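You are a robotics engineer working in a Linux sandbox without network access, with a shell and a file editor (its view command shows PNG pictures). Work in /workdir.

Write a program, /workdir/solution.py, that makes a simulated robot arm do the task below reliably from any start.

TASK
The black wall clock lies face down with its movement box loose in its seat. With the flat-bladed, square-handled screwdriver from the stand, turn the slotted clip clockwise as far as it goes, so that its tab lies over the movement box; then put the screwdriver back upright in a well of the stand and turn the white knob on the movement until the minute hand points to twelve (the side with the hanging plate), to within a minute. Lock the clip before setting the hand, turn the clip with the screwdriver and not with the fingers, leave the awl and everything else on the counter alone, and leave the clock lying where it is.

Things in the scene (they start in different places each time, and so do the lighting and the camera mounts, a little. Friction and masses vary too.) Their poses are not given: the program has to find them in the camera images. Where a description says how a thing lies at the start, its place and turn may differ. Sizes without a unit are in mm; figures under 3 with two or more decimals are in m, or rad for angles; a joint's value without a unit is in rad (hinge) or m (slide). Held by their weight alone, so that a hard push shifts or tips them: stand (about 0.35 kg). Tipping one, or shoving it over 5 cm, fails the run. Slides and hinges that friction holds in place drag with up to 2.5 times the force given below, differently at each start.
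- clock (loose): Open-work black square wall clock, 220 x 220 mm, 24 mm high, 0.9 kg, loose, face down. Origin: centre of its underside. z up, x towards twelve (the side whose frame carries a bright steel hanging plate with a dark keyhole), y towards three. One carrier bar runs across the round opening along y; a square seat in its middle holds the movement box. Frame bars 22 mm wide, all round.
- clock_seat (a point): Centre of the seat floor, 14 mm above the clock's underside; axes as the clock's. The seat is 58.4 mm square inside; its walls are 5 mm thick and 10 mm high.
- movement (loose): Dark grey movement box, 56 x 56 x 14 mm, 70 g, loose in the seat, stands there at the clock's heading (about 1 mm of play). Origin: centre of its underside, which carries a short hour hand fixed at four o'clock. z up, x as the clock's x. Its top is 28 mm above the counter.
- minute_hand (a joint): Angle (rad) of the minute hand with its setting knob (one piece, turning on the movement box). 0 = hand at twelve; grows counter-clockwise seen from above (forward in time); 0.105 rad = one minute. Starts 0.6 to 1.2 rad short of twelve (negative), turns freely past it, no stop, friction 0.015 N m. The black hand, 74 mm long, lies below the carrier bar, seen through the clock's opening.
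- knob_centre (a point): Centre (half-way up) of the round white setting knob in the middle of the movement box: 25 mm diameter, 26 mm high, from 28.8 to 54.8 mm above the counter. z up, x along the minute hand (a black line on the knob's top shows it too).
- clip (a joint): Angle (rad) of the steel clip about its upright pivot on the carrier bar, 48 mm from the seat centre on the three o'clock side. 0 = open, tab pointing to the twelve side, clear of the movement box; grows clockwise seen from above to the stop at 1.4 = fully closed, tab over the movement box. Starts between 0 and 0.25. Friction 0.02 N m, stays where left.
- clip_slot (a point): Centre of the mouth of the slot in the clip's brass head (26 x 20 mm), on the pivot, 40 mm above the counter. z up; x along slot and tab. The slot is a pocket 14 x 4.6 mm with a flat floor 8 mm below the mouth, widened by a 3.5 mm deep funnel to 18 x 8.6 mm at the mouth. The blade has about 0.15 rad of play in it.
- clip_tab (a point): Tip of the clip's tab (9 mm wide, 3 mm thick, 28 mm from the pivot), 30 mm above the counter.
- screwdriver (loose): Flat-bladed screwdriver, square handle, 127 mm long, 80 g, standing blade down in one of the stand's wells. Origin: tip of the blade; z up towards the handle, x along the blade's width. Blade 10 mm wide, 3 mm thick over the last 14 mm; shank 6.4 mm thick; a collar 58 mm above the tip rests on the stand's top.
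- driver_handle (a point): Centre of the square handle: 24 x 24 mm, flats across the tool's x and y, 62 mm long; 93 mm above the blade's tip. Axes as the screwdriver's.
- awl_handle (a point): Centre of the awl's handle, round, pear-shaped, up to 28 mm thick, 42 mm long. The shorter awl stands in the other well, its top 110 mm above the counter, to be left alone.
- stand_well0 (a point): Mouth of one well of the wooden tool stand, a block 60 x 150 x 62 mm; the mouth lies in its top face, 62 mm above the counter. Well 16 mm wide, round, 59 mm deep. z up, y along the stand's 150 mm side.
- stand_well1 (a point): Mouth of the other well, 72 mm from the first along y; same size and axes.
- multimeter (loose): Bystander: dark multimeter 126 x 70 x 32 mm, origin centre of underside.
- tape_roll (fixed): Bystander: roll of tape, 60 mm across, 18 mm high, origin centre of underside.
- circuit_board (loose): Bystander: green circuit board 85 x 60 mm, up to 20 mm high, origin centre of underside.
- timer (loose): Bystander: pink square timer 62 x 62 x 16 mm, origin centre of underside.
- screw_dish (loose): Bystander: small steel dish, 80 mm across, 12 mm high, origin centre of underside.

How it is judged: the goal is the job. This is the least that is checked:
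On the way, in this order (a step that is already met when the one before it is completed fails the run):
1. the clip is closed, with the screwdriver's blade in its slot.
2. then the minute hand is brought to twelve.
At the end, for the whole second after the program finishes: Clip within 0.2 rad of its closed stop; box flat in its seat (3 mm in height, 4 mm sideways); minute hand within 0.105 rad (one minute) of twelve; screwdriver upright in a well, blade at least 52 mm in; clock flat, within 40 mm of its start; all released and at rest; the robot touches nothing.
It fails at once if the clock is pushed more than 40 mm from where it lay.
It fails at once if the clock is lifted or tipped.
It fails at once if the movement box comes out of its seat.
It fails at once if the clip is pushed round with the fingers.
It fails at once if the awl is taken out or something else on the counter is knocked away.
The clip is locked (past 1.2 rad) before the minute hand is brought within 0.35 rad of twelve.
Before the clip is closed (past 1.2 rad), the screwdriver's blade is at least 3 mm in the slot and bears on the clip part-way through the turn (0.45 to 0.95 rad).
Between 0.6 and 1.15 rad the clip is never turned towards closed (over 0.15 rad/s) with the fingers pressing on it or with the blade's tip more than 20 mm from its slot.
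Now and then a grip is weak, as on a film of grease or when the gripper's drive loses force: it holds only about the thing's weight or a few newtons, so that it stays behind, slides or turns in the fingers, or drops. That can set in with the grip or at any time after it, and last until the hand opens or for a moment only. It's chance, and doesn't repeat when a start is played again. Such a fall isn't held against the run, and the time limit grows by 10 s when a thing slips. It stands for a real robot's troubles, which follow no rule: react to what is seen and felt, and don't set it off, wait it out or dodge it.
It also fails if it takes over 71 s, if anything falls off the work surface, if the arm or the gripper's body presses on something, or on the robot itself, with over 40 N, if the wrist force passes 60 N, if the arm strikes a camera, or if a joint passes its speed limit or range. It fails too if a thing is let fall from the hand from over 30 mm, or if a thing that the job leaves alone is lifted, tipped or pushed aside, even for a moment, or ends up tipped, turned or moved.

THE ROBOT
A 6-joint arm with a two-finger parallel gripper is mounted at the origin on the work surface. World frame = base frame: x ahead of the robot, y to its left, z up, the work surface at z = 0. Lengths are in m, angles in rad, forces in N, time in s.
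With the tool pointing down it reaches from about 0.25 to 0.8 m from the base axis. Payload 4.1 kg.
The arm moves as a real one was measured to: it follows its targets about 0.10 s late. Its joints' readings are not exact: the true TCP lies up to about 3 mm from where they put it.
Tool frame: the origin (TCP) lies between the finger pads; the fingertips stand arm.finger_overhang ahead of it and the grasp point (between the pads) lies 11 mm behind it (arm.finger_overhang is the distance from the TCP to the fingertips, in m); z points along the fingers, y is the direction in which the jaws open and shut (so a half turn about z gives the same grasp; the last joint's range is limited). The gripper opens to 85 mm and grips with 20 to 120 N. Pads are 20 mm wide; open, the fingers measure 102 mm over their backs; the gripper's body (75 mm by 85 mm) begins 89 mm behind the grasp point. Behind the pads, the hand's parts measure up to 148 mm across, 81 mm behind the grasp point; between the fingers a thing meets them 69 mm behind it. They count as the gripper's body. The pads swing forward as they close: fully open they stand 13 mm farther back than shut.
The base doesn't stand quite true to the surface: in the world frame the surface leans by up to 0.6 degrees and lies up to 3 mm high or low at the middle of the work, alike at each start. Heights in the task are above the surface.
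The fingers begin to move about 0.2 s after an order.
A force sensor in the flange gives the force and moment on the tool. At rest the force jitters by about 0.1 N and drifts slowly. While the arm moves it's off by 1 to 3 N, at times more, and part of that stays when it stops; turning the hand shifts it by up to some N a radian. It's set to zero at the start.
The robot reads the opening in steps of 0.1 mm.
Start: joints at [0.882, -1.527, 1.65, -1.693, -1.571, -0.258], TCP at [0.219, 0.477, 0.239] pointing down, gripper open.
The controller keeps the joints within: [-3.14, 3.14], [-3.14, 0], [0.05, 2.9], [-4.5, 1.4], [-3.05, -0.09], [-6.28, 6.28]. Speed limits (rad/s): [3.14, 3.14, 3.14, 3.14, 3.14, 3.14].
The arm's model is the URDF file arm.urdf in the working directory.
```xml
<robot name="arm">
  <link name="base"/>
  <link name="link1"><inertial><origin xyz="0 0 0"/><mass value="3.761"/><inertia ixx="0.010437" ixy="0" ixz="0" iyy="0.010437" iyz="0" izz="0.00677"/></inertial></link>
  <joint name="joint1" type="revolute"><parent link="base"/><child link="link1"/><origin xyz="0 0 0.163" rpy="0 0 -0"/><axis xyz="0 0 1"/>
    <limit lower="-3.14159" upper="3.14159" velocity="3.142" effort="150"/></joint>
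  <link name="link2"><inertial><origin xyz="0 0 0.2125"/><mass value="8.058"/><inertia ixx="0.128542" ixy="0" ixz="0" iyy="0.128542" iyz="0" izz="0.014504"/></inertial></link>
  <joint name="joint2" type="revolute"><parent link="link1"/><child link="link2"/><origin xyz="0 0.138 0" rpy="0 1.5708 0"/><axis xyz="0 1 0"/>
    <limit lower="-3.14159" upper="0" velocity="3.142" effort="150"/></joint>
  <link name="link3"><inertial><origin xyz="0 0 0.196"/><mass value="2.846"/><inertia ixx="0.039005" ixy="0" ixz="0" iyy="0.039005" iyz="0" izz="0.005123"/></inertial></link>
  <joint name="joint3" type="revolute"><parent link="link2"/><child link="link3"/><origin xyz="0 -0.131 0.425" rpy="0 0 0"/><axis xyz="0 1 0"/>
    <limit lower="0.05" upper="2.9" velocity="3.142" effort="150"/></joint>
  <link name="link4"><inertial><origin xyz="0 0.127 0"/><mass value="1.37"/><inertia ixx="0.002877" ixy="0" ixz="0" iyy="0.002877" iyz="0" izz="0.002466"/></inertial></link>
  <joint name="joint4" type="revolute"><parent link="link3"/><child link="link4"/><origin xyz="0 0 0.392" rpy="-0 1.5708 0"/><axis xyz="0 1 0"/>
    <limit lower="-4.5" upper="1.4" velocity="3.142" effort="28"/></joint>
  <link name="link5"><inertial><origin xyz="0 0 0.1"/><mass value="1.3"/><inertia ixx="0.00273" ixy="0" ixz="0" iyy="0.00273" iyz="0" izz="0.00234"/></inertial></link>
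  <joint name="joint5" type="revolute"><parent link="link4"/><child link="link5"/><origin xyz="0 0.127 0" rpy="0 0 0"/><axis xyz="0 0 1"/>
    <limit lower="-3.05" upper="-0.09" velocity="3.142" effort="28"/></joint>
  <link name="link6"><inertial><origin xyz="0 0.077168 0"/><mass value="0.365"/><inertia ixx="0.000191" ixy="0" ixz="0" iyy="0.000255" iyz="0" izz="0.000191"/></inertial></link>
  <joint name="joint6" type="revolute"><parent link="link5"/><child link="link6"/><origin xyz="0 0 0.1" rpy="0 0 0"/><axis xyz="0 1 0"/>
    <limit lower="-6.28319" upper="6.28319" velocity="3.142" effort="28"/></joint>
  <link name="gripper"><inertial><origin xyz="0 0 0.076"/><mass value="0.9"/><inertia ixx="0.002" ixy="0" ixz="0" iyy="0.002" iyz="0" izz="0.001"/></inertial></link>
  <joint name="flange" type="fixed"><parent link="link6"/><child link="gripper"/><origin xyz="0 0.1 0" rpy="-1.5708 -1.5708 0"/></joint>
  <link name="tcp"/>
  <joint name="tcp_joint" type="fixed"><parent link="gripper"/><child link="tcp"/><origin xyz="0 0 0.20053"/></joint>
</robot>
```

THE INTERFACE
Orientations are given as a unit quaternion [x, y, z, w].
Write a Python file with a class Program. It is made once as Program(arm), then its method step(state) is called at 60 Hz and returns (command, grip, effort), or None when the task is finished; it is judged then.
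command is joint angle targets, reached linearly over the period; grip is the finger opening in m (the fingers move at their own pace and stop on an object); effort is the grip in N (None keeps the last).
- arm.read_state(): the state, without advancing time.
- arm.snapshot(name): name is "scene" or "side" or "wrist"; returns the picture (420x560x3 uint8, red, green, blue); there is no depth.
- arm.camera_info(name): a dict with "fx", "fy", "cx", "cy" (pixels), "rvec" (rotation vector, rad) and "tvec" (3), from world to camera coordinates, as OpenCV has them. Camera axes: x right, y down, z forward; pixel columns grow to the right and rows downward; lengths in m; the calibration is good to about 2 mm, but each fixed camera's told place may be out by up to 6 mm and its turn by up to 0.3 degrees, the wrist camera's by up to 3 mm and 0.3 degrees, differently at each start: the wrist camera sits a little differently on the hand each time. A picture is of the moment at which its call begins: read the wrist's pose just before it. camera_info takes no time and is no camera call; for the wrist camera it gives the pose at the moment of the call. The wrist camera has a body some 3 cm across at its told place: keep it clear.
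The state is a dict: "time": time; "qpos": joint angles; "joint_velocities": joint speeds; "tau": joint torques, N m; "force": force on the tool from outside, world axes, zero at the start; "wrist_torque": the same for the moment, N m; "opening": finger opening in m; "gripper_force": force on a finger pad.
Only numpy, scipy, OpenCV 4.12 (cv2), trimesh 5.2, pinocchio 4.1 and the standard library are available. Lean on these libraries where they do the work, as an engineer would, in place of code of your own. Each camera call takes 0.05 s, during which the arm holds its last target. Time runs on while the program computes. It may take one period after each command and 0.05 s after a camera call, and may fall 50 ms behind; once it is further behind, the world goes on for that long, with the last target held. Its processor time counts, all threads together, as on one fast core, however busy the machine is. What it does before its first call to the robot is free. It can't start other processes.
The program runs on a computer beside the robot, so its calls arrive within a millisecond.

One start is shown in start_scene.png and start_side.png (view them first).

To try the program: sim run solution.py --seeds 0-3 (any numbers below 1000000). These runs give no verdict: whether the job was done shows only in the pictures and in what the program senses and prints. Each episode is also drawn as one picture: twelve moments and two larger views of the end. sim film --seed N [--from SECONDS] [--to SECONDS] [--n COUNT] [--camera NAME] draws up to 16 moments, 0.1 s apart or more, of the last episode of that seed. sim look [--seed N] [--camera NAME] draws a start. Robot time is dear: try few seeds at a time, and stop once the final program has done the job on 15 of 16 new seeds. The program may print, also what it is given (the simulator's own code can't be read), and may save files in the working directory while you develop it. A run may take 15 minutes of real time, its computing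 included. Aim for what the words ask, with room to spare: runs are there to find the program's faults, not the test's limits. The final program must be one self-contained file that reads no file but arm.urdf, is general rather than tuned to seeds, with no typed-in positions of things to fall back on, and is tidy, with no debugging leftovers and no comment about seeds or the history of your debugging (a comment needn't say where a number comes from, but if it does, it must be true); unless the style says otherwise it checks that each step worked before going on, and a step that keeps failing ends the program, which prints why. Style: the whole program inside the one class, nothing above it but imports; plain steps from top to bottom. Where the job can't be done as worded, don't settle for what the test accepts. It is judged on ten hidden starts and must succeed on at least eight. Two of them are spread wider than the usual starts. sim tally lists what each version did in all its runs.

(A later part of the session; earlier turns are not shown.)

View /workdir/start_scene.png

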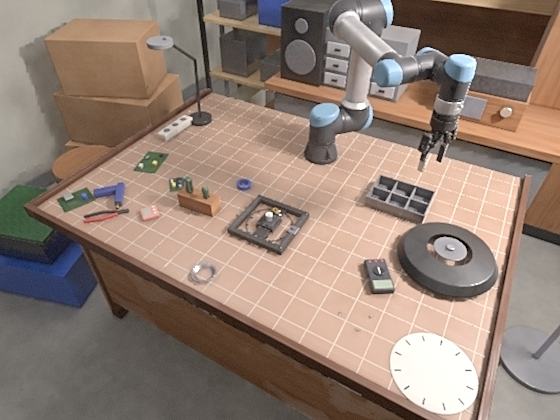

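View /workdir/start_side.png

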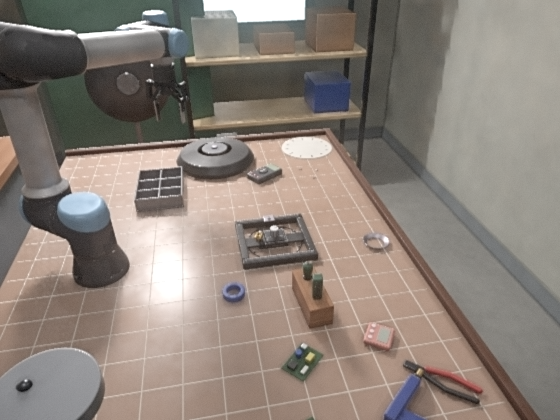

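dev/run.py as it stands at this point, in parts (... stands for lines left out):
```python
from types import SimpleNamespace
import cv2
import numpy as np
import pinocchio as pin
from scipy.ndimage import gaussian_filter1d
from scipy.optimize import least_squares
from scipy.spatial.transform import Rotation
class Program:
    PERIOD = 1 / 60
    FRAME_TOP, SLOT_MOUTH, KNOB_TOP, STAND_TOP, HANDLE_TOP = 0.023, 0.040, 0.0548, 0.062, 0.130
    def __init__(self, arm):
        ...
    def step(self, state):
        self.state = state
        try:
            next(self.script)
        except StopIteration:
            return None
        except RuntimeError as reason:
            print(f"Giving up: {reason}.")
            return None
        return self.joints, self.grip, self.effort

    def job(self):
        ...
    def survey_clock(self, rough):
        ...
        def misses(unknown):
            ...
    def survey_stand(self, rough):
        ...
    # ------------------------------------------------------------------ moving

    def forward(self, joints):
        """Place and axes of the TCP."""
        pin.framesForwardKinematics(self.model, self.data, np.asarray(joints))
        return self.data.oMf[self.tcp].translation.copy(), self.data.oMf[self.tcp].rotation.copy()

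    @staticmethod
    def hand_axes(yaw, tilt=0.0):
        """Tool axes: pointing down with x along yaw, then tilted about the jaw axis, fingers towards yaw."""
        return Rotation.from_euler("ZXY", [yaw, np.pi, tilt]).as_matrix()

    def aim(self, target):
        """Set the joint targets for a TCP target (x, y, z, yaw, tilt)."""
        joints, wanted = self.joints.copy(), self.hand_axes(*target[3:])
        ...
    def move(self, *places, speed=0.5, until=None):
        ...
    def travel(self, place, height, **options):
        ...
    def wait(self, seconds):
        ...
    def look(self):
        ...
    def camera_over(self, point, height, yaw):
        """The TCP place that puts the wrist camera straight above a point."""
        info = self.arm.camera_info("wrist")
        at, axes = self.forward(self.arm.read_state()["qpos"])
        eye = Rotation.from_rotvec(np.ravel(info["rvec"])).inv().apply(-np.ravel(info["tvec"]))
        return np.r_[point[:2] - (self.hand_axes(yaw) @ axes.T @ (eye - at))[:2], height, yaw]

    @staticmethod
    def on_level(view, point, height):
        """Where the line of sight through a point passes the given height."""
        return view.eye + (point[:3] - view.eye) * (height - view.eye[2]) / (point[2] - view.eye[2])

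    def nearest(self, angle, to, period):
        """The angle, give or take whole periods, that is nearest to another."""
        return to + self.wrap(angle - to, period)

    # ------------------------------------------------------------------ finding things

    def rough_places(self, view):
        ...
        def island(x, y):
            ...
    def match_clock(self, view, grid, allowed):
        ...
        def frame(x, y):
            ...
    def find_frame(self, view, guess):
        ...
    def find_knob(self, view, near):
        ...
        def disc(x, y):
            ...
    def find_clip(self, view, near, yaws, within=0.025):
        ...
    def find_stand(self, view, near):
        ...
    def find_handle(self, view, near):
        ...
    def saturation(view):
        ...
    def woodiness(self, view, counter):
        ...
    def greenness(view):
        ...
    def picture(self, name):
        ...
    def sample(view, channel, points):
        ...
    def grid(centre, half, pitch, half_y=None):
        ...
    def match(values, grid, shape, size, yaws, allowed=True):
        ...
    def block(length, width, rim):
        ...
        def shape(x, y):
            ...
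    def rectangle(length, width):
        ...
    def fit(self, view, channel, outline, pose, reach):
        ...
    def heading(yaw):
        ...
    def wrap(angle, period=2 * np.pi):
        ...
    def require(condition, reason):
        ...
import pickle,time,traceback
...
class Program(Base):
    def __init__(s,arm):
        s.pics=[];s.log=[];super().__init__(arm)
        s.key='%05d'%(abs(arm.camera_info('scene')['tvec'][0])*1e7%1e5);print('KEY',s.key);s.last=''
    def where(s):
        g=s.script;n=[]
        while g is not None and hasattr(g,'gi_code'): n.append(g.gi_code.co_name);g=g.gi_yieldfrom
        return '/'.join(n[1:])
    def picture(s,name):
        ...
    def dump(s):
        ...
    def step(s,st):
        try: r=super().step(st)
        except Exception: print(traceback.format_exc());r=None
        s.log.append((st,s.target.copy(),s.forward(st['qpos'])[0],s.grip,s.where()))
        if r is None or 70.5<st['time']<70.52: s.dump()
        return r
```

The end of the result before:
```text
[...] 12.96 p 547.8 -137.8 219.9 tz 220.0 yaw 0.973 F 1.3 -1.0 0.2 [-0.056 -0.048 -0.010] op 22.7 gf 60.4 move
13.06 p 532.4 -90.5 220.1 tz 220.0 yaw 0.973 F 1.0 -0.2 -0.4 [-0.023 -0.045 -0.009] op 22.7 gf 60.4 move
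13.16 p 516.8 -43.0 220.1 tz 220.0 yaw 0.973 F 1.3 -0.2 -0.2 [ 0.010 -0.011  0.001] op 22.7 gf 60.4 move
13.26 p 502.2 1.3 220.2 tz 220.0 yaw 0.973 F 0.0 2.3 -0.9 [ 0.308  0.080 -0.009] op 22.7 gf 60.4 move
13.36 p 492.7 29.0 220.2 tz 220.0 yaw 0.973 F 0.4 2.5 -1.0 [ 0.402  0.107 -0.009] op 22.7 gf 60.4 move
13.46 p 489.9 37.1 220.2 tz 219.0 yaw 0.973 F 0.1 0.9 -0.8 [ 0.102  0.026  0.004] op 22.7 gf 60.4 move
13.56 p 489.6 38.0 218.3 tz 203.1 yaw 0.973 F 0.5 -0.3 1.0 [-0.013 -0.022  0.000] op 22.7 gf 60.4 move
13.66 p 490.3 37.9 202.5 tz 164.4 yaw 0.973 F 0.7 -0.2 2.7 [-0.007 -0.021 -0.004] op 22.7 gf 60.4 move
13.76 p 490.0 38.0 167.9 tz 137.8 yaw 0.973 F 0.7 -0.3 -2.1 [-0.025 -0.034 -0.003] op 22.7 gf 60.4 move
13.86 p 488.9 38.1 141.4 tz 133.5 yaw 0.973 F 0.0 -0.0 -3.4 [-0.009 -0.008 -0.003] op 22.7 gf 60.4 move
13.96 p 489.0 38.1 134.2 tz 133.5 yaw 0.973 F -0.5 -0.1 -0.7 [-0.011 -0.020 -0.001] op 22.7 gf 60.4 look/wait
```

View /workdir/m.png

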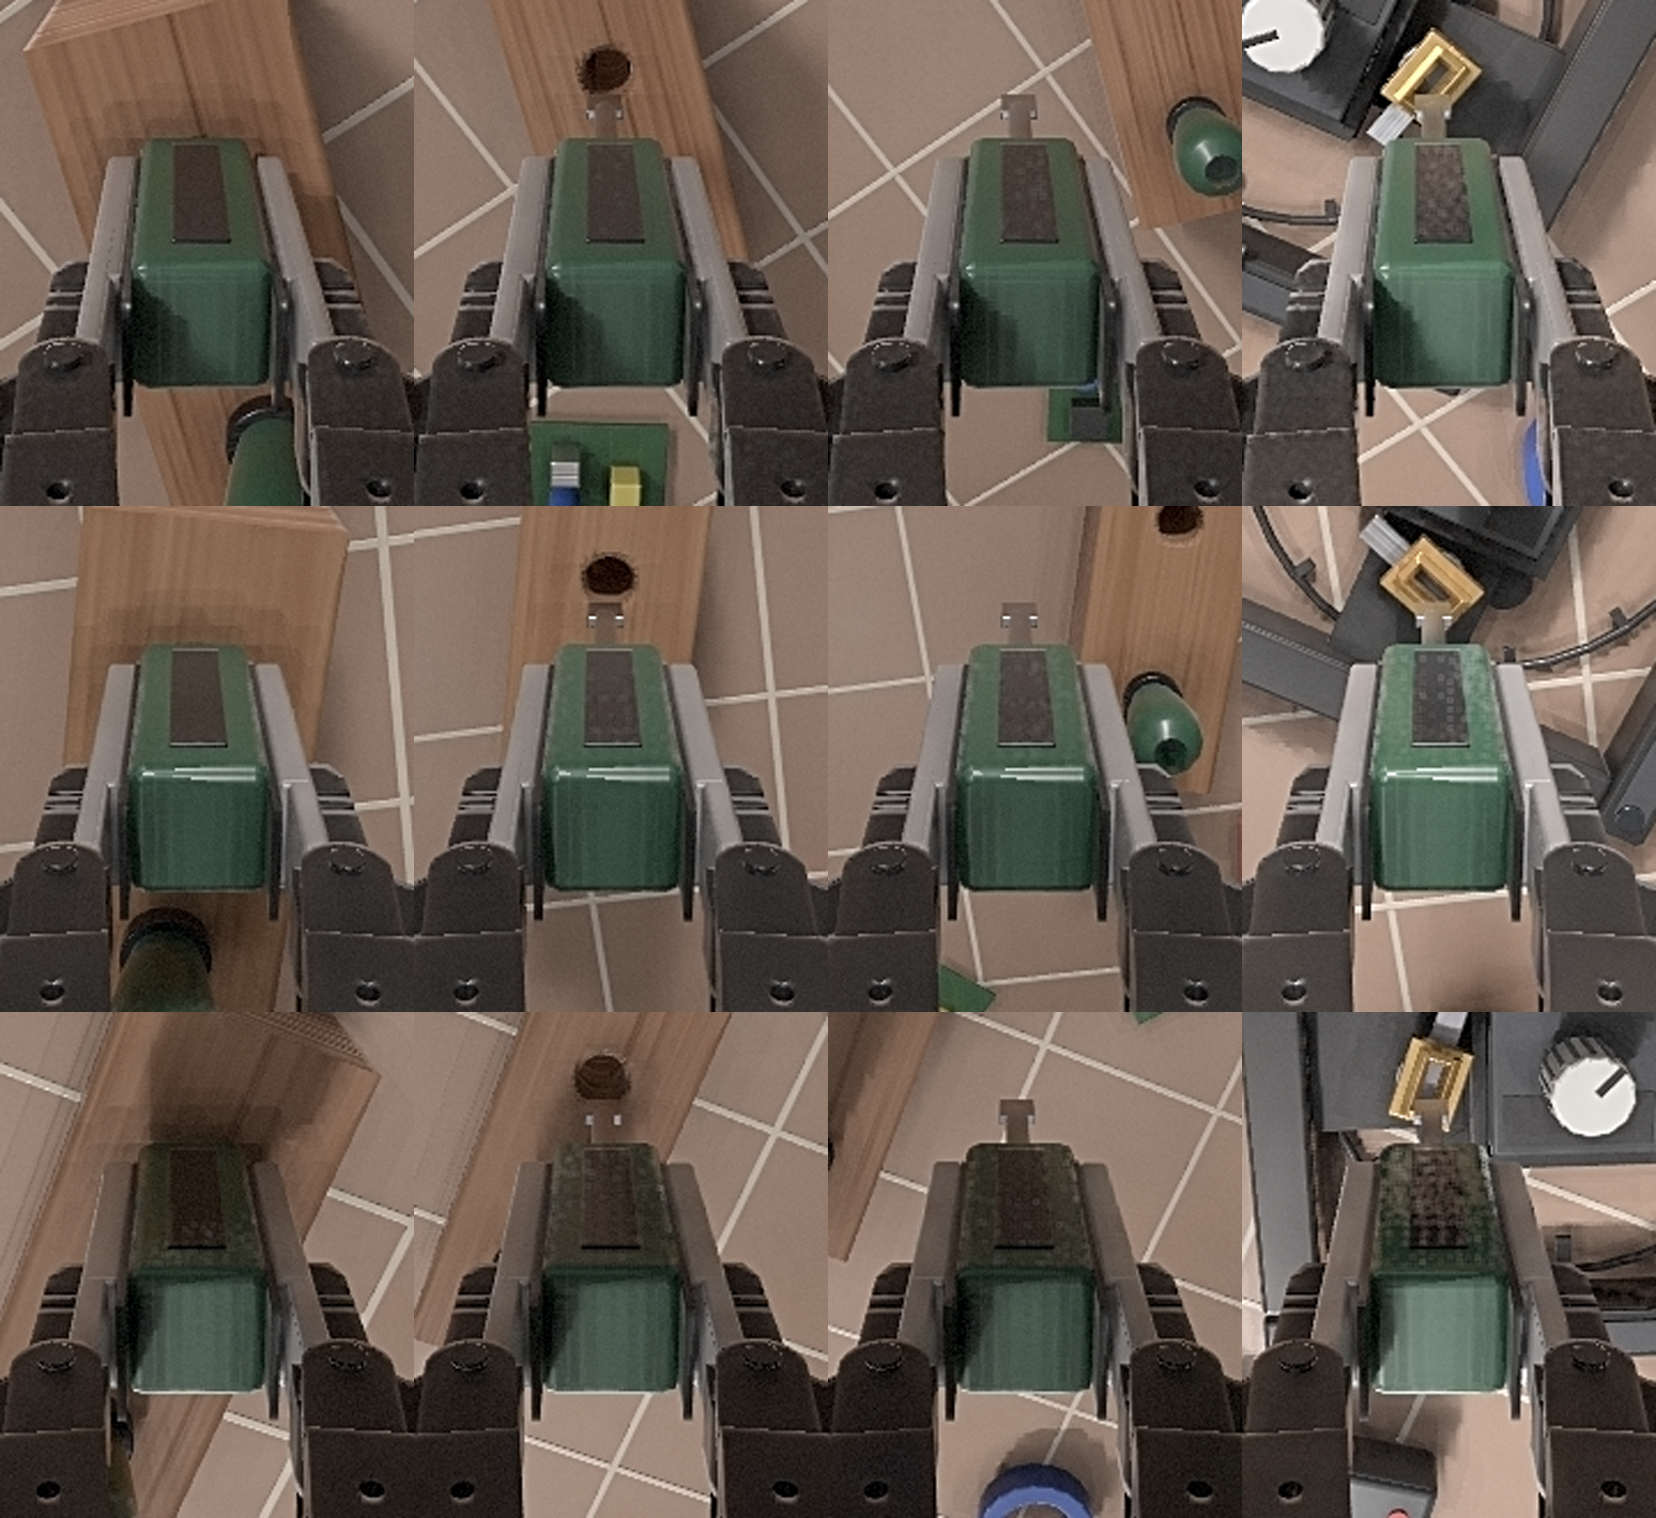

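```bash
cd /workdir; cat > dev/lib.py <<'E'
import glob,pickle,time,os
exec(''.join(open('dev/%s.txt'%n).read() for n in('head','motion','vision')) if not os.path.exists('solution.py') else open('solution.py').read())
np.set_printoptions(precision=4,suppress=True,linewidth=200,legacy='1.25')
P=Program.__new__(Program)
def load(k):
    d=pickle.load(open(f'data/r_{k}.pkl','rb'));V=[]
    for p in d['pics']:
        v=SimpleNamespace(**p);v.image=v.image.astype('f4');v.red,v.green,v.blue=cv2.split(v.image);V.append(v)
    return V,d
E
cat > dev/t4.py <<'E'
exec(open('dev/lib.py').read())
for k in '22517 12681 15583'.split():
  V,d=load(k);print(k)
  for n,v in enumerate(V[1:]):
    e=v.hand_at+v.hand_axes@[.0812,-.003,-.18]
    b=cv2.GaussianBlur(v.green,(0,0),1.0);th=b/cv2.medianBlur(b.astype('u1'),15).clip(1)-1
    sat=cv2.medianBlur((P.saturation(v)*255).clip(0,255).astype('u1'),11)/255
    ok=cv2.erode(((sat>.15)&(sat<.33)&(b>85)).astype('u1'),np.ones((11,11)))>0
    r,c=np.nonzero(ok&(th>.12));w=th[r,c]
    xy=(np.c_[c,r]-v.centre)/v.focal
    def pts(kk=0,tx=0,ty=0):
        D=np.c_[xy*(1+kk*(xy**2).sum(1))[:,None],np.ones(len(r))]@v.axes.T@Rotation.from_rotvec([tx,ty,0]).as_matrix().T
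        return (D*(-e[2]/D[:,2:]))[:,:2]
    p=pts();best=max((abs(np.exp(2j*np.pi*p/s).sum(0)).sum(),s) for s in np.arange(.06,.11,.0003));s=best[1]
    ph=np.angle(np.exp(2j*np.pi*p/s).sum(0))/2/np.pi*s
    def res(u):
        q=pts(*u[4:])@np.array([[np.cos(u[3]),-np.sin(u[3])],[np.sin(u[3]),np.cos(u[3])]])-u[:2];q=P.wrap(q,u[2]);return np.where(abs(q[:,0])<abs(q[:,1]),q[:,0],q[:,1])*1e3
    u=least_squares(res,[*ph,s,0,0,0,0],loss='cauchy',f_scale=1.5,x_scale=[1e-3,1e-3,1e-3,.01,.01,.01,.01]).x
    print(n,e,'yaw %.2f'%np.arctan2(v.hand_axes[1,0],v.hand_axes[0,0]),'pitch %.2f ang %.2f k %.3f tilt %.2f %.2f'%(u[2]*1e3,np.degrees(u[3]),u[4],*np.degrees(u[5:])),(P.wrap(u[:2]/u[2]*.0833+e[:2],.0833)*1e3).round(1))
E
python3 dev/t4.py
```

```text
22517
0 [0.4452 0.1595 0.2899] yaw 1.74 pitch 84.38 ang 0.78 k -0.004 tilt 0.35 0.46 [-20.6   2.4]
1 [ 0.4818 -0.0008  0.29  ] yaw -1.40 pitch 84.77 ang 0.77 k -0.003 tilt 0.14 0.93 [-20.8   3. ]
2 [0.4649 0.0786 0.29  ] yaw -1.40 pitch 84.65 ang 0.77 k -0.002 tilt 0.08 0.94 [-21.2   4.9]
3 [0.4882 0.0406 0.27  ] yaw -1.40 pitch 84.61 ang 0.78 k -0.005 tilt 0.08 0.92 [-20.5   3.9]
4 [ 0.6528 -0.2267  0.3698] yaw -0.34 pitch 85.17 ang 0.77 k -0.003 tilt 0.05 0.61 [-19.1  -3.4]
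5 [ 0.6363 -0.2222  0.3449] yaw 0.98 pitch 84.97 ang 0.78 k -0.002 tilt 0.30 0.34 [-18.5  -5.3]
6 [ 0.6782 -0.1529  0.2617] yaw 0.97 pitch 85.05 ang 0.78 k -0.002 tilt 0.33 0.38 [-17.2  -3.5]
7 [ 0.6782 -0.1529  0.3464] yaw 0.97 pitch 85.05 ang 0.77 k -0.002 tilt 0.30 0.39 [-17.7  -3.4]
8 [ 0.6183 -0.1529  0.4001] yaw 0.97 pitch 84.96 ang 0.77 k -0.002 tilt 0.28 0.35 [-19.2  -3.7]
9 [0.5327 0.1068 0.3134] yaw 0.97 pitch 84.73 ang 0.76 k -0.003 tilt 0.18 0.42 [-20.3   1.6]
12681
0 [0.6225 0.1797 0.2899] yaw 1.73 pitch 84.29 ang 0.57 k -0.005 tilt 0.24 0.80 [-18.    2.4]
1 [0.6448 0.0128 0.29  ] yaw -1.41 pitch 84.69 ang 0.57 k -0.002 tilt 0.24 0.58 [-16.5   4.5]
2 [0.6291 0.0926 0.29  ] yaw -1.41 pitch 84.59 ang 0.57 k -0.001 tilt 0.20 0.61 [-17.    6.4]
3 [0.6046 0.0534 0.2701] yaw -1.42 pitch 84.51 ang 0.57 k -0.004 tilt 0.24 0.61 [-17.3   5.5]
4 [ 0.617  -0.1941  0.37  ] yaw -0.31 pitch 84.86 ang 0.58 k -0.002 tilt 0.45 0.56 [-20.2  -1.4]
5 [ 0.5962 -0.182   0.3449] yaw 1.45 pitch 84.57 ang 0.58 k -0.002 tilt 0.40 0.71 [-19.6  -5.3]
6 [ 0.6021 -0.1005  0.2613] yaw 1.44 pitch 84.39 ang 0.57 k -0.004 tilt 0.33 0.72 [-18.8  -3.8]
7 [ 0.6021 -0.1005  0.346 ] yaw 1.44 pitch 84.58 ang 0.58 k -0.002 tilt 0.36 0.74 [-19.4  -3.5]
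8 [ 0.5422 -0.1005  0.4001] yaw 1.44 pitch 84.56 ang 0.58 k -0.002 tilt 0.38 0.73 [-21.1  -3.6]
9 [0.6111 0.1339 0.313 ] yaw 1.44 pitch 84.47 ang 0.57 k -0.002 tilt 0.27 0.80 [-19.1   1.7]
15583
0 [0.465  0.2742 0.2899] yaw 1.95 pitch 84.50 ang 0.71 k -0.002 tilt 0.30 0.61 [-21.5   6.6]
1 [0.5201 0.1325 0.29  ] yaw -1.19 pitch 84.89 ang 0.70 k -0.001 tilt 0.02 0.85 [-19.1   4.7]
2 [0.487  0.2066 0.29  ] yaw -1.19 pitch 84.67 ang 0.69 k -0.004 tilt -0.06 0.86 [-20.1   6.3]
3 [0.5297 0.2266 0.2699] yaw -1.19 pitch 84.70 ang 0.70 k -0.004 tilt -0.03 0.86 [-19.1   7. ]
4 [ 0.5834 -0.3217  0.3699] yaw -0.50 pitch 85.16 ang 0.70 k -0.003 tilt 0.17 0.54 [-18.4  -5.3]
5 [ 0.5624 -0.3515  0.345 ] yaw -1.17 pitch 85.18 ang 0.70 k -0.002 tilt 0.15 0.67 [-18.2  -6.4]
6 [ 0.5958 -0.4258  0.2625] yaw -1.18 pitch 85.39 ang 0.69 k -0.001 tilt 0.18 0.67 [-17.1  -7.9]
7 [ 0.5957 -0.4257  0.3472] yaw -1.18 pitch 85.32 ang 0.71 k -0.000 tilt 0.20 0.67 [-17.7  -7.8]
8 [ 0.5358 -0.4258  0.4001] yaw -1.18 pitch 85.17 ang 0.71 k -0.001 tilt 0.19 0.65 [-19.3  -8. ]
9 [0.5661 0.1524 0.3141] yaw -1.18 pitch 84.94 ang 0.70 k -0.001 tilt 0.00 0.84 [-18.4   5.3]
```

```bash
cd /workdir; cat > dev/t5.py <<'E'
exec(open('dev/lib.py').read())
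from scipy.signal import find_peaks
O=[]
for k in '22517 12681 15583'.split():
  V,d=load(k);print(k)
  for v in V[-4:]:
    eye=(v.eye-v.hand_at)@v.hand_axes
    # slope s = (eye_x-x)/(z-eye_z)
    s=np.arange(.2,.9,.001);y=np.linspace(-.004,.004,17)
    dz=np.minimum(eye[0]/s,.3)
    pts=np.stack(np.broadcast_arrays(eye[0]-(s*dz)[:,None],y[None],eye[2]+dz[:,None]),-1)
    im=P.sample(v,v.image,pts@v.hand_axes.T+v.hand_at)
    g=np.linalg.norm(gaussian_filter1d(np.log(im.mean(1)+20),2,axis=0,order=1),axis=1)
    pk=find_peaks(g,height=.025)[0]
    print(eye,[(round(s[i],3),int(g[i]*100),round((eye[2]+(eye[0]-.012)/s[i])*1e3,1)) for i in pk if .3<s[i]<.75])
    c=np.zeros((len(s),130,3),'u1');c[:,:51]=np.repeat(im,3,1)
    for i,x in enumerate(g):c[i,51:51+int(x*300)]=255
    O.append(c)
cv2.imwrite('m.png',np.hstack(O)[...,::-1])
E
python3 dev/t5.py
```

View /workdir/m.png

```text
22517
[ 0.0838 -0.003  -0.18  ] [(0.368, 5, 15.1), (0.373, 3, 12.5), (0.378, 7, 9.9), (0.496, 6, -35.3), (0.502, 12, -37.0), (0.528, 4, -44.0), (0.69, 3, -75.9), (0.697, 19, -77.0)]
[ 0.0838 -0.003  -0.18  ] [(0.312, 15, 50.1), (0.327, 3, 39.6), (0.336, 6, 33.7), (0.345, 4, 28.1), (0.369, 4, 14.6), (0.378, 6, 9.9), (0.496, 8, -35.2), (0.502, 13, -37.0), (0.528, 4, -44.0), (0.69, 4, -75.9), (0.697, 24, -77.0), (0.738, 3, -82.7)]
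[ 0.0838 -0.003  -0.18  ] [(0.301, 2, 58.5), (0.317, 14, 46.4), (0.336, 3, 33.6), (0.344, 3, 28.7), (0.369, 7, 14.5), (0.378, 9, 9.9), (0.496, 9, -35.3), (0.502, 13, -37.0), (0.528, 4, -44.0), (0.69, 4, -76.0), (0.697, 22, -77.0)]
[ 0.0838 -0.003  -0.18  ] [(0.317, 12, 46.4), (0.337, 3, 33.0), (0.348, 5, 26.3), (0.373, 4, 12.5), (0.378, 8, 9.9), (0.388, 2, 5.0), (0.496, 4, -35.3), (0.502, 13, -37.0), (0.529, 5, -44.3), (0.536, 2, -46.1), (0.691, 5, -76.1), (0.697, 18, -77.0), (0.709, 6, -78.7)]
12681
[ 0.0842 -0.0032 -0.18  ] [(0.367, 4, 16.9), (0.374, 7, 13.2), (0.378, 12, 11.1), (0.493, 14, -33.4), (0.497, 18, -34.6), (0.501, 10, -35.8), (0.518, 2, -40.5), (0.526, 22, -42.6), (0.531, 10, -43.9), (0.536, 9, -45.2), (0.543, 20, -46.9), (0.688, 6, -75.0), (0.694, 6, -75.9), (0.698, 9, -76.5), (0.724, 3, -80.2)]
[ 0.0842 -0.0032 -0.18  ] [(0.309, 30, 53.8), (0.319, 14, 46.4), (0.326, 5, 41.6), (0.335, 13, 35.6), (0.34, 6, 32.5), (0.374, 5, 13.1), (0.378, 12, 11.1), (0.474, 2, -27.6), (0.482, 2, -30.1), (0.492, 13, -33.2), (0.497, 19, -34.6), (0.501, 10, -35.8), (0.517, 2, -40.3), (0.526, 21, -42.7), (0.531, 9, -43.9), (0.536, 9, -45.2), (0.543, 20, -47.0), (0.688, 9, -75.0), (0.696, 20, -76.2), (0.71, 7, -78.2)]
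[ 0.0842 -0.0032 -0.18  ] [(0.32, 7, 45.7), (0.335, 9, 35.6), (0.34, 6, 32.5), (0.369, 2, 15.8), (0.374, 5, 13.2), (0.378, 12, 11.1), (0.492, 14, -33.2), (0.497, 20, -34.6), (0.501, 11, -35.8), (0.516, 2, -40.0), (0.526, 21, -42.7), (0.531, 9, -43.9), (0.536, 11, -45.2), (0.543, 22, -47.0), (0.688, 11, -75.0), (0.695, 25, -76.0)]
[ 0.0842 -0.0032 -0.18  ] [(0.318, 10, 47.2), (0.335, 6, 35.6), (0.34, 5, 32.5), (0.351, 4, 25.8), (0.37, 6, 15.2), (0.378, 14, 11.1), (0.384, 3, 8.1), (0.392, 3, 4.3), (0.42, 2, -8.0), (0.493, 18, -33.5), (0.497, 15, -34.6), (0.501, 9, -35.8), (0.526, 18, -42.6), (0.532, 9, -44.2), (0.537, 7, -45.5), (0.543, 17, -46.9), (0.688, 11, -75.0), (0.695, 23, -76.0), (0.713, 5, -78.7)]
15583
[ 0.082  -0.0022 -0.18  ] [(0.315, 3, 42.2), (0.339, 2, 26.5), (0.361, 4, 13.9), (0.365, 5, 11.8), (0.37, 9, 9.2), (0.458, 2, -27.2), (0.477, 2, -33.3), (0.482, 3, -34.8), (0.489, 19, -36.9), (0.494, 26, -38.3), (0.515, 5, -44.1), (0.521, 3, -45.6), (0.528, 5, -47.4), (0.538, 10, -49.9), (0.686, 15, -77.9), (0.692, 14, -78.8)]
[ 0.082  -0.0022 -0.18  ] [(0.301, 2, 52.5), (0.309, 17, 46.5), (0.328, 7, 33.4), (0.339, 7, 26.5), (0.361, 7, 13.9), (0.366, 5, 11.2), (0.37, 9, 9.2), (0.489, 23, -36.9), (0.495, 24, -38.6), (0.515, 7, -44.1), (0.521, 6, -45.6), (0.528, 5, -47.4), (0.538, 9, -49.9), (0.687, 17, -78.1), (0.692, 5, -78.8)]
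[ 0.082  -0.0022 -0.18  ] [(0.309, 19, 46.5), (0.328, 4, 33.4), (0.361, 19, 13.9), (0.366, 4, 11.2), (0.37, 10, 9.2), (0.482, 3, -34.8), (0.489, 21, -36.9), (0.495, 23, -38.6), (0.515, 6, -44.1), (0.521, 6, -45.7), (0.528, 5, -47.4), (0.538, 10, -49.9), (0.687, 18, -78.1), (0.693, 3, -79.0)]
[ 0.082  -0.0022 -0.18  ] [(0.308, 12, 47.2), (0.328, 4, 33.4), (0.338, 7, 27.1), (0.354, 4, 17.7), (0.361, 5, 13.9), (0.37, 13, 9.2), (0.376, 6, 6.1), (0.384, 6, 2.3), (0.389, 5, -0.1), (0.396, 6, -3.3), (0.402, 7, -5.9), (0.41, 5, -9.3), (0.416, 3, -11.8), (0.43, 3, -17.2), (0.449, 10, -24.1), (0.456, 8, -26.5), (0.464, 14, -29.2), (0.47, 7, -31.1), (0.478, 3, -33.6), (0.483, 4, -35.1), (0.489, 20, -36.9), (0.495, 22, -38.6), (0.522, 5, -45.9), (0.528, 9, -47.4), (0.536, 13, -49.4), (0.544, 6, -51.3), (0.687, 13, -78.1), (0.692, 14, -78.8)]
```

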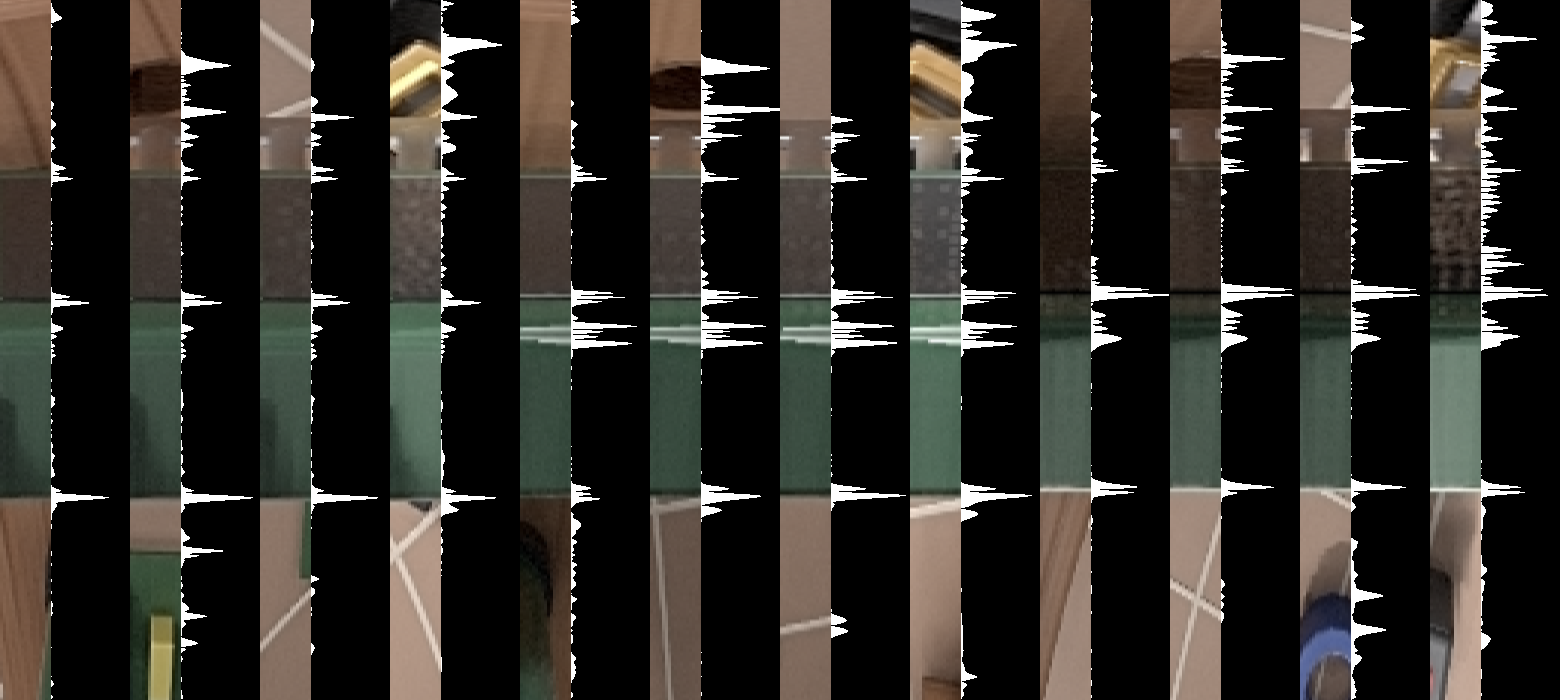

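```bash
cd /workdir; cat > dev/head.txt <<'E'
from types import SimpleNamespace

import cv2
import numpy as np
import pinocchio as pin
from scipy.ndimage import gaussian_filter1d
from scipy.optimize import least_squares
from scipy.spatial.transform import Rotation


class Program:
    """Locks the clock's clip with the screwdriver, puts the screwdriver back and sets the hand to twelve.

    The steps are generators that yield once per control period; `job` is the place to start reading.
    A thing's pose is (x, y, z, yaw); a place for the hand is (x, y, z, yaw[, tilt]) of the TCP.
    """

    PERIOD = 1 / 60
    UP = np.array([0.0, 0.0, 1.0])
    # Heights above the counter.
    FRAME_TOP, SLOT_MOUTH, KNOB_TOP, STAND_TOP, HANDLE_TOP = 0.023, 0.040, 0.0548, 0.062, 0.131
    # Along the screwdriver from its tip: the collar, the TCP when it is gripped, the end of the handle.
    COLLAR, GRIPPED_AT, LENGTH = 0.058, 0.082, 0.127
    SLOT_DEPTH, CLIP_STOP, BLADE_PLAY = 0.008, 1.4, 0.15

    class Dropped(Exception):
        """The screwdriver has left the fingers."""

    def __init__(self, arm):
        cv2.setNumThreads(1)
        self.arm = arm
        self.model = pin.buildModelFromUrdf("arm.urdf")
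        self.data = self.model.createData()
        self.tcp = self.model.getFrameId("tcp")
        self.state = arm.read_state()
        self.joints = np.array(self.state["qpos"])
        at, axes = self.forward(self.joints)
        self.target = np.r_[at, self.bearing(axes[:, 0]), 0.0]
        self.grip, self.effort = 0.085, 40.0
        self.mount_error = np.zeros(3)  # wrist camera: shift along the tool's x and y, turn about its z
        self.clock = self.clip = self.knob = self.stand = self.well = None
        self.held = None  # how the screwdriver sits in the hand
        self.script = self.job()

    def step(self, state):
        self.state = state
        try:
            next(self.script)
        except StopIteration:
            return None
        except RuntimeError as reason:
            print(f"Giving up: {reason}.")
            return None
        return self.joints, self.grip, self.effort

    # ------------------------------------------------------------------ the job

    def job(self):
        self.clock, self.stand = self.rough_places(self.picture("scene"))
        yield from self.survey_clock()
        yield from self.lock_clip()
        yield from self.set_hand()

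    def survey_clock(self):
        """Find the clock; three views of its knob also give the wrist camera's mount error."""
        yaw = self.bearing(self.clock) - np.pi / 2
        yield from self.move(np.r_[self.clock[:2], 0.11, yaw + np.pi])
        views = [(yield from self.look())]
        knobs = [self.find_knob(views[0], np.r_[self.clock[:2], self.KNOB_TOP])]
        middle = knobs[0][:2]
        frame = self.find_frame(views[0], np.r_[middle, self.FRAME_TOP, self.clock[3]])
        clip = self.find_clip(views[0], np.r_[middle, self.SLOT_MOUTH], np.arange(0, np.pi, 0.15), 0.07)
        twelve = self.nearest(frame[3], self.bearing(clip - frame) - np.pi / 2, np.pi / 2)  # the clip is at three

        for place in (np.r_[middle, 0.11, yaw], self.camera_over(middle, 0.11, yaw)):
            yield from self.move(place)
            views.append((yield from self.look()))
            knobs.append(self.find_knob(views[-1], knobs[0]))

        def misses(unknown):
            knob, shift, turn = unknown[:3], unknown[3:5], unknown[5]
            for view, seen in zip(views, knobs):
                eye = view.eye + view.hand_axes[:, :2] @ shift
                sight = Rotation.from_rotvec(turn * view.hand_axes[:, 2]).apply(seen[:3] - view.eye)
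                yield from 1000 * (eye + sight * (knob[2] - eye[2]) / sight[2] - knob)[:2]

        solved = least_squares(lambda unknown: list(misses(unknown)), np.r_[knobs[0][:3], 0, 0, 0]).x
        self.knob, self.mount_error = solved[:3], solved[3:]
        counter = self.knob[2] - self.KNOB_TOP
        self.require(abs(counter) < 0.015, "the views of the knob do not agree")
        self.clock = np.r_[self.knob[:2], counter + self.FRAME_TOP, twelve]
        self.clip = np.r_[clip[:2], counter + self.SLOT_MOUTH, twelve]
        self.stand[2] = counter + self.STAND_TOP

    def lock_clip(self):
        """Fetch the screwdriver, turn the clip and put the screwdriver back, until the clip is seen closed."""
        yield from self.measure_clip()
        for _ in range(4):
            try:
                yield from self.take_screwdriver()
                if (yield from self.insert_blade()):
                    yield from self.turn_clip()
                    yield from self.withdraw_blade()
                yield from self.put_back()
            except self.Dropped:
                print("The screwdriver slipped out of the fingers.")
                yield from self.recover_screwdriver()
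            yield from self.measure_clip()
            print(f"The clip stands at {self.clip_angle():.2f} rad.")
            if self.clip_angle() > self.CLIP_STOP - 0.08:
                return
        raise RuntimeError("the clip does not close")

    def measure_clip(self):
        self.grip = 0.085
        yield from self.travel(self.camera_over(self.clip, 0.09, self.easy_yaw(self.clip)))
        view = yield from self.look()
        self.clock = self.find_frame(view, self.clock)
        self.clip = self.find_clip(view, self.clip, self.clock[3] - np.arange(-0.1, 1.55, 0.06))

    def clip_angle(self):
        return self.wrap(self.clock[3] - self.clip[3])

    def locate_screwdriver(self):
        """Find the stand and the square handle in it; returns the pose of the handle's top."""
        rise = (self.HANDLE_TOP - self.STAND_TOP) * self.UP
        if self.well is None:
            yaw = self.bearing(self.stand)
            yield from self.travel(self.camera_over(self.stand[:3] + 0.02 * self.heading(yaw), 0.19, yaw))
            view = yield from self.look()
            self.stand = self.find_stand(view, self.stand)
            wells = [self.stand[:3] + side * 0.036 * self.heading(self.stand[3]) for side in (-1, 1)]
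            self.well = max(wells, key=lambda well: self.find_handle(view, well + rise)[1])
        yaw = self.across_stand()
        yield from self.travel(self.camera_over(self.well, 0.165, yaw))
        view = yield from self.look()
        self.stand = self.find_stand(view, self.stand)
        along = self.heading(self.stand[3])
        self.well = self.stand[:3] + np.sign((self.well - self.stand[:3]) @ along) * 0.036 * along
        handle, score = self.find_handle(view, self.well + rise)
        self.require(score > 0.6, "no square handle stands in the well")
        handle[3] = self.nearest(handle[3], yaw, np.pi / 2)
        return handle

    def across_stand(self):
        return self.nearest(self.stand[3] + np.pi / 2, self.bearing(self.stand), np.pi)

    def take_screwdriver(self):
        """Grip the handle and lift it part of the way; grip again if it does not come along."""
        for _ in range(4):
            handle = yield from self.locate_screwdriver()
            place = handle - [0, 0, self.LENGTH - self.GRIPPED_AT, 0]
            self.grip = 0.042
            yield from self.move(place + [0, 0, 0.07, 0], speed=0.3)
            yield from self.move(place, speed=0.15)
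            if (yield from self.grip_handle()):
                yield from self.move(place + [0, 0, 0.022, 0], speed=0.1)
                if not (yield from self.has_slipped()):
                    return
                yield from self.lower(self.tip_at()[2] - (self.well[2] - self.COLLAR + 0.002), 0.02)
            yield from self.release(0.042)
        raise RuntimeError("the screwdriver cannot be gripped")

    def grip_handle(self):
        """Close on the upright handle and note how it looks in the hand; False if it is not there."""
        if not 0.02 < (yield from self.close(60.0)) < 0.026:
            return False
        view = self.picture("wrist")
        eye, slopes, edges, green = self.handle_profile(view)
        tops = self.GRIPPED_AT - self.LENGTH + np.arange(-0.007, 0.007, 0.0002)
        top = tops[np.interp((eye[0] + 0.011) / (tops - eye[2]), slopes, edges).argmax()]
        # Points (x, z) in the tool frame, up the handle's near side and across its top.
        skin = np.r_[np.linspace([0.012, top + 0.062], [0.012, top], 90), np.linspace([0.012, top], [-0.0125, top], 70)]
        seen = (eye[0] - skin[:, 0]) / (skin[:, 1] - eye[2])
        self.held = SimpleNamespace(tip=(top + self.LENGTH) * self.UP, slide=0.0, lean=0.0, reach=top + self.LENGTH,
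                                    skin=skin, looks=[np.interp(seen, slopes, values) for values in (edges, green)])
        return True

    def has_slipped(self):
        """Measure how far the screwdriver has slid and swung between the pads; True if that is news."""
        held = self.held
        eye, slopes, *profiles = self.handle_profile((yield from self.look()))
        slide, lean = np.meshgrid(np.arange(-0.02, 0.05, 0.0006), np.arange(-0.4, 0.4, 0.008))
        slide, lean = np.r_[held.slide, slide.ravel()][:, None], np.r_[held.lean, lean.ravel()][:, None]

        def moved(x, z):
            arm = z + slide + 0.011  # it swings about the middle of the pads
            return x * np.cos(lean) + arm * np.sin(lean), arm * np.cos(lean) - x * np.sin(lean) - 0.011

        x, z = moved(*held.skin.T)
        index = np.clip(np.rint(((eye[0] - x) / (z - eye[2]) - slopes[0]) / (slopes[1] - slopes[0])), 0, len(slopes) - 1)
        cost = sum(((values[index.astype(int)] - before) ** 2).mean(axis=1) / before.var()
                   for values, before in zip(profiles, held.looks))
        best = cost.argmin()
        change = abs(slide[best, 0] - held.slide) + 0.05 * abs(lean[best, 0] - held.lean)
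        if change < 0.0015 or cost[best] > 0.8 * cost[0]:
            return False
        x, z = moved(0.0, held.reach)
        held.slide, held.lean, held.tip = slide[best, 0], lean[best, 0], np.array([x[best, 0], 0, z[best, 0]])
        print(f"The screwdriver has slid {held.slide * 1000:.0f} mm and swung {held.lean:.2f} rad in the fingers.")
        return True

    def insert_blade(self):
        """Lower the blade to the slot's floor. The square handle does not tell which way the blade
        lies, so if it lands on the clip's head it is given a quarter turn."""
        yaw = self.nearest(self.clip[3], self.bearing(self.clip) + 0.7, np.pi)
        yield from self.carry(self.clip[:3] + 0.03 * self.UP, yaw)
        for _ in range(4):
            yield from self.hover(self.clip[:3], yaw)
            yield from self.lower(0.009, 0.015)
            if self.clip[2] - self.tip_at()[2] > 0.003:
                yield from self.lower(self.tip_at()[2] - (self.clip[2] - self.SLOT_DEPTH - 0.003), 0.009)
            yield from self.has_slipped()
            if self.clip[2] - self.tip_at()[2] > self.SLOT_DEPTH / 2:
                return True
            yield from self.move(self.tip_to(self.clip[:3] + 0.012 * self.UP, yaw), speed=0.1)
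            yaw = self.nearest(yaw + np.pi / 2, self.bearing(self.clip) + 0.7, np.pi)
            yield from self.move(self.tip_to(self.clip[:3] + 0.012 * self.UP, yaw))
        print("The blade does not find the slot.")
        return False

    def hover(self, mouth, yaw):
        """Bring the tip to rest 5 mm above a mouth, allowing for any slip on the way."""
        for height in (0.014, 0.005):
            if (yield from self.has_slipped()):
                yield from self.move(self.tip_to(mouth + 0.02 * self.UP, yaw), speed=0.1)
            yield from self.move(self.tip_to(mouth + height * self.UP, yaw), speed=0.1)

    def turn_clip(self):
        """Turn clockwise about the blade's tip, slowly at the last, until the stop is felt."""
        tip, start = self.tip_at() + 0.001 * self.UP, self.target[3]
        yield from self.move(self.tip_to(tip, start))
        _, rest = yield from self.weigh()
        to_stop = self.CLIP_STOP - self.clip_angle() + self.BLADE_PLAY
        turned = rate = resistance = 0.0
        while turned < to_stop + 0.2 and resistance < (0.12 if turned > to_stop - 0.2 else 0.25):
            rate = min(rate + 4 * self.PERIOD, np.clip(4 * (to_stop - 0.04 - turned), 0.15, 0.9))
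            turned += rate * self.PERIOD
            tip += self.give_way(rest)
            self.aim(self.tip_to(tip, start - turned))
            yield from self.tick()
            resistance += 0.5 * (self.state["wrist_torque"][2] - rest[2] - resistance)
        yield from self.move(self.tip_to(tip, start - turned + self.BLADE_PLAY))

    def withdraw_blade(self):
        """Lift a little with the blade still in the slot; grip afresh if the screwdriver stays behind."""
        for _ in range(3):
            yield from self.move(self.target + [0, 0, 0.003, 0, 0])
            yield from self.has_slipped()
            if self.clip[2] - self.tip_at()[2] < self.SLOT_DEPTH:
                return

    def put_back(self):
        """Stand the screwdriver in its well and let go."""
        yaw = self.nearest(self.across_stand(), self.target[3] + self.bearing(self.well) - self.bearing(self.target), np.pi)
        yield from self.carry(self.well + 0.03 * self.UP, yaw)
        yield from self.hover(self.well, yaw)
        yield from self.lower(0.013, 0.02)
        yield from self.has_slipped()
        self.require(self.tip_at()[2] < self.well[2] - 0.004, "the blade does not find the well")
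        for depth in (0.035, self.COLLAR - 0.005):
            yield from self.move(self.tip_to(np.r_[self.tip_at()[:2], self.well[2] - depth], yaw), speed=0.08)
            yield from self.has_slipped()
        yield from self.lower(0.009, 0.01)
        yield from self.release(0.042)
        yield from self.move(np.r_[self.target[:2], 0.16, self.target[3:]], speed=0.25)

    def recover_screwdriver(self):
        yield from self.wait(1)
        raise RuntimeError("dropped")

    def set_hand(self):
        """Turn the knob until its line is seen to point to twelve."""
        # The jaws stay near the line from six to twelve, clear of the clip.
        yaw = self.nearest(self.clock[3] + np.pi / 2, self.bearing(self.clock), np.pi) - 0.45
        for attempt in range(5):
            self.grip = 0.085
            yield from self.move(self.camera_over(self.knob, 0.085, yaw))
            view = yield from self.look()
            self.clock = self.find_frame(view, self.clock)
            self.knob = self.find_knob(view, self.knob)
            short = self.wrap(self.clock[3] - self.knob[3])
            print(f"The minute hand stands at {-short:.3f} rad.")
            if abs(short) < 0.04:
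                return
            self.require(attempt < 4, "the minute hand does not come to twelve")
            yaw = self.nearest(self.clock[3] + np.pi / 2 - short / 2, yaw, np.pi)
            place = np.r_[self.knob[:2], self.knob[2] - 0.017 + self.arm.finger_overhang, yaw]
            self.grip = 0.04
            yield from self.move(place + [0, 0, 0.03, 0], speed=0.3)
            yield from self.move(place, speed=0.1)
            if 0.02 < (yield from self.close(30.0)) < 0.029:
                # The loose box turns along through its play; going past and back squares it again.
                yield from self.move(place + [0, 0, 0, short + 0.03], turn_rate=0.9)
                yield from self.move(place + [0, 0, 0, short])
            yield from self.release(0.04)
            yaw = self.target[3]
            yield from self.move(np.r_[place[:2], 0.085, yaw], speed=0.2)

    # ------------------------------------------------------------------ gripping and feeling

    def close(self, effort):
        """Close the fingers; returns the opening at which they stop."""
        self.grip, self.effort = 0.0, effort
        yield from self.wait(0.35)
        for _ in range(15):
            before = self.state["opening"]
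            yield from self.wait(0.1)
            if abs(self.state["opening"] - before) < 0.00015:
                break
        return self.state["opening"]

    def release(self, opening):
        self.held, self.grip = None, opening
        for _ in range(90):
            yield from self.tick()
            if self.state["opening"] > opening - 0.002:
                return
        raise RuntimeError("the fingers do not open")

    def tip_at(self):
        return self.target[:3] + self.hand_axes(*self.target[3:]) @ self.held.tip

    def tip_to(self, point, yaw):
        """The place for the hand that holds the screwdriver upright with its tip at a point."""
        return np.r_[point - self.hand_axes(yaw, -self.held.lean) @ self.held.tip, yaw, -self.held.lean]

    def carry(self, point, yaw):
        """Take the tip up above the awl, across and down to a point."""
        height = self.well[2] + 0.07
        rise = self.target + [0, 0, max(height - self.tip_at()[2], 0), 0, 0]
        yield from self.move(rise, self.tip_to(np.r_[point[:2], height], yaw), self.tip_to(point, yaw), speed=0.35)

    def weigh(self):
        """Mean force and moment once the arm has come to rest."""
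        yield from self.wait(0.13)
        readings = []
        for _ in range(6):
            yield from self.tick()
            readings.append([self.state["force"], self.state["wrist_torque"]])
        return np.mean(readings, axis=0)

    def give_way(self, rest):
        """One period's sideways step that eases the push on the tip, as felt in the wrist's moment."""
        lever = 0.2 + self.held.tip[2]
        push = np.cross(self.UP, self.state["wrist_torque"] - rest) / lever
        size = np.linalg.norm(push) + 1e-9
        return push / size * np.clip(0.002 * (size - 0.3), 0, 0.008) * self.PERIOD

    def lower(self, distance, speed):
        """Lower the screwdriver, giving way sideways, until it is borne or has gone the distance."""
        force, moment = yield from self.weigh()
        borne = 0.0
        for _ in range(round(distance / speed / self.PERIOD)):
            self.aim(self.target + np.r_[self.give_way(moment) - speed * self.PERIOD * self.UP, 0, 0])
            yield from self.tick()
            borne += 0.6 * (self.state["force"][2] - force[2] - borne)
            if borne > 3.0:
                self.aim(np.r_[self.target[:2], self.forward(self.state["qpos"])[0][2], self.target[3:]])
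                return

E
python3 - <<'E'
s=open('dev/motion.txt').read()
a=s.index("    def move(");b=s.index("    def look(")
s=s[:a]+'''    def move(self, *places, speed=0.5, turn_rate=2.4):
        """Move smoothly through the places."""
        path = np.array([self.target] + [np.r_[place, 0.0][:5] for place in places])
        legs = np.diff(path, axis=0)
        twist = abs(legs[:, 3] - np.diff(self.bearing(path.T)))
        times = np.max([np.linalg.norm(legs[:, :3], axis=1) / speed, twist / turn_rate, abs(legs[:, 4]) / 1.0], axis=0)
        times = np.r_[0, np.cumsum(times + 1e-6)]
        ramp = np.hanning(21)[1:-1]
        margin = (len(ramp) - 1) * self.PERIOD
        ticks = np.arange(self.PERIOD - margin, times[-1] + margin + self.PERIOD, self.PERIOD)
        for target in np.transpose([np.convolve(np.interp(ticks, times, column), ramp / ramp.sum(), "valid")
                                    for column in path.T]):
            self.aim(target)
            yield from self.tick()

    def travel(self, place):
        """Take the empty hand up above the tools in the stand, across and down to a place."""
        start, end = self.target.copy(), place.copy()
        start[2], end[2] = max(start[2], 0.165), max(end[2], 0.165)
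        far = np.linalg.norm(end[:2] - self.clock[:2]) > 0.14 or np.linalg.norm(start[:2] - self.clock[:2]) > 0.14
        yield from self.move(*([start, end] if far else []), place)

    def tick(self):
        """Let one period pass, minding that the screwdriver is still between the fingers."""
        yield
        if self.held and self.state["opening"] < 0.015:
            self.held = None
            raise self.Dropped

    def wait(self, seconds):
        for _ in range(round(seconds / self.PERIOD)):
            yield from self.tick()

'''+s[b:]
a=s.index("    @staticmethod\n    def on_level");b=s.index("    def nearest")
s=s[:a]+'''    def easy_yaw(self, point):
        """A yaw for looking at a point that needs little turning and keeps the camera on the outer side."""
        return self.bearing(point) + np.clip(self.target[3] - self.bearing(self.target), -np.pi / 2, np.pi / 2)

    @staticmethod
    def bearing(vector):
        return np.arctan2(vector[1], vector[0])

'''+s[b:]
open('dev/motion.txt','w').write(s)
s=open('dev/rec.txt').read()
s=s.replace("        if r is None or 70.5<st['time']<70.52: s.dump()","""        w='/'.join(s.where().split('/')[:2])
        if w!=s.last and w.startswith('lock'): s.last=w;s.tl.append('%s@%.1f'%(w[10:16],st['time']))
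        if r is None or 70.5<st['time']<70.52 or np.linalg.norm(st['force'])>40: s.dump();print(' '.join(s.tl),'mount',s.mount_error,'knob z',s.knob[2].round(4))""").replace("s.pics=[];","s.pics=[];s.tl=[];")
s+='''    def turn_clip(s):
        print(' dbg depth %.1f L %.1f'%((s.clip[2]-s.tip_at()[2])*1e3,s.held.tip[2]*1e3),'gave',((s.tip_at()-s.clip[:3])@s.hand_axes(s.target[3]))[:2].round(4)*1e3,'clip %.2f'%s.clip_angle(),'clock',s.clock)
        yield from super().turn_clip()
    def release(s,o):
        if s.held: print(' dbg release depth %.1f'%((s.well[2]-s.tip_at()[2])*1e3),(s.tip_at()-s.well)[:2].round(4)*1e3)
        yield from super().release(o)
    def set_hand(s):
        yield from super().set_hand()
        print(' dbg clock',s.clock)
'''
s=s.replace("n.append(g.gi_code.co_name);","n+=[g.gi_code.co_name]*(n[-1:]!=[g.gi_code.co_name]);")
open('dev/rec.txt','w').write(s)
E
cat dev/head.txt dev/motion.txt dev/vision.txt > solution.py; cat solution.py dev/rec.txt > dev/run.py; sim run dev/run.py --seeds 0-3 | cut -c1-300
```

```text
seed 0: ran (6.09 s, 0.11 s of it while the program computed)
  peaks (forces smoothed over 0.04 s; joint_speed as a share of its limit): {'wrist_N': 2.97, 'joint_speed': 0.76}
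  printed:
    KEY 22517
    Giving up: the clock's frame is not where it was expected.
    measur@4.1 mount [0.0026 0.001  0.0139] knob z 0.0513
seed 1: ran (6.13 s, 0.12 s of it while the program computed)
  peaks (forces smoothed over 0.04 s; joint_speed as a share of its limit): {'wrist_N': 2.98, 'joint_speed': 0.76}
  printed:
    KEY 44891
    Giving up: the clock's frame is not where it was expected.
    measur@4.2 mount [0.0021 0.0036 0.0127] knob z 0.0516
seed 2: ran (6.24 s, 0.07 s of it while the program computed)
  peaks (forces smoothed over 0.04 s; joint_speed as a share of its limit): {'wrist_N': 2.96, 'joint_speed': 0.76}
  printed:
    KEY 12681
    Giving up: the clock's frame is not where it was expected.
    measur@4.3 mount [0.003  0.0005 0.0093] knob z 0.0508
seed 3: ran (5.96 s, 0.11 s of it while the program computed)
  peaks (forces smoothed over 0.04 s; joint_speed as a share of its limit): {'wrist_N': 2.97, 'joint_speed': 0.76}
  printed:
    KEY 15583
    Giving up: the clock's frame is not where it was expected.
    measur@4.0 mount [0.0008 0.0015 0.0123] knob z 0.0518
seed 0 drawn, picture: /workdir/pics/film_20_0.png
seed 1 drawn, picture: /workdir/pics/film_20_1.png
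seed 2 drawn, picture: /workdir/pics/film_20_2.png
seed 3 drawn, picture: /workdir/pics/film_20_3.png
4 run
```

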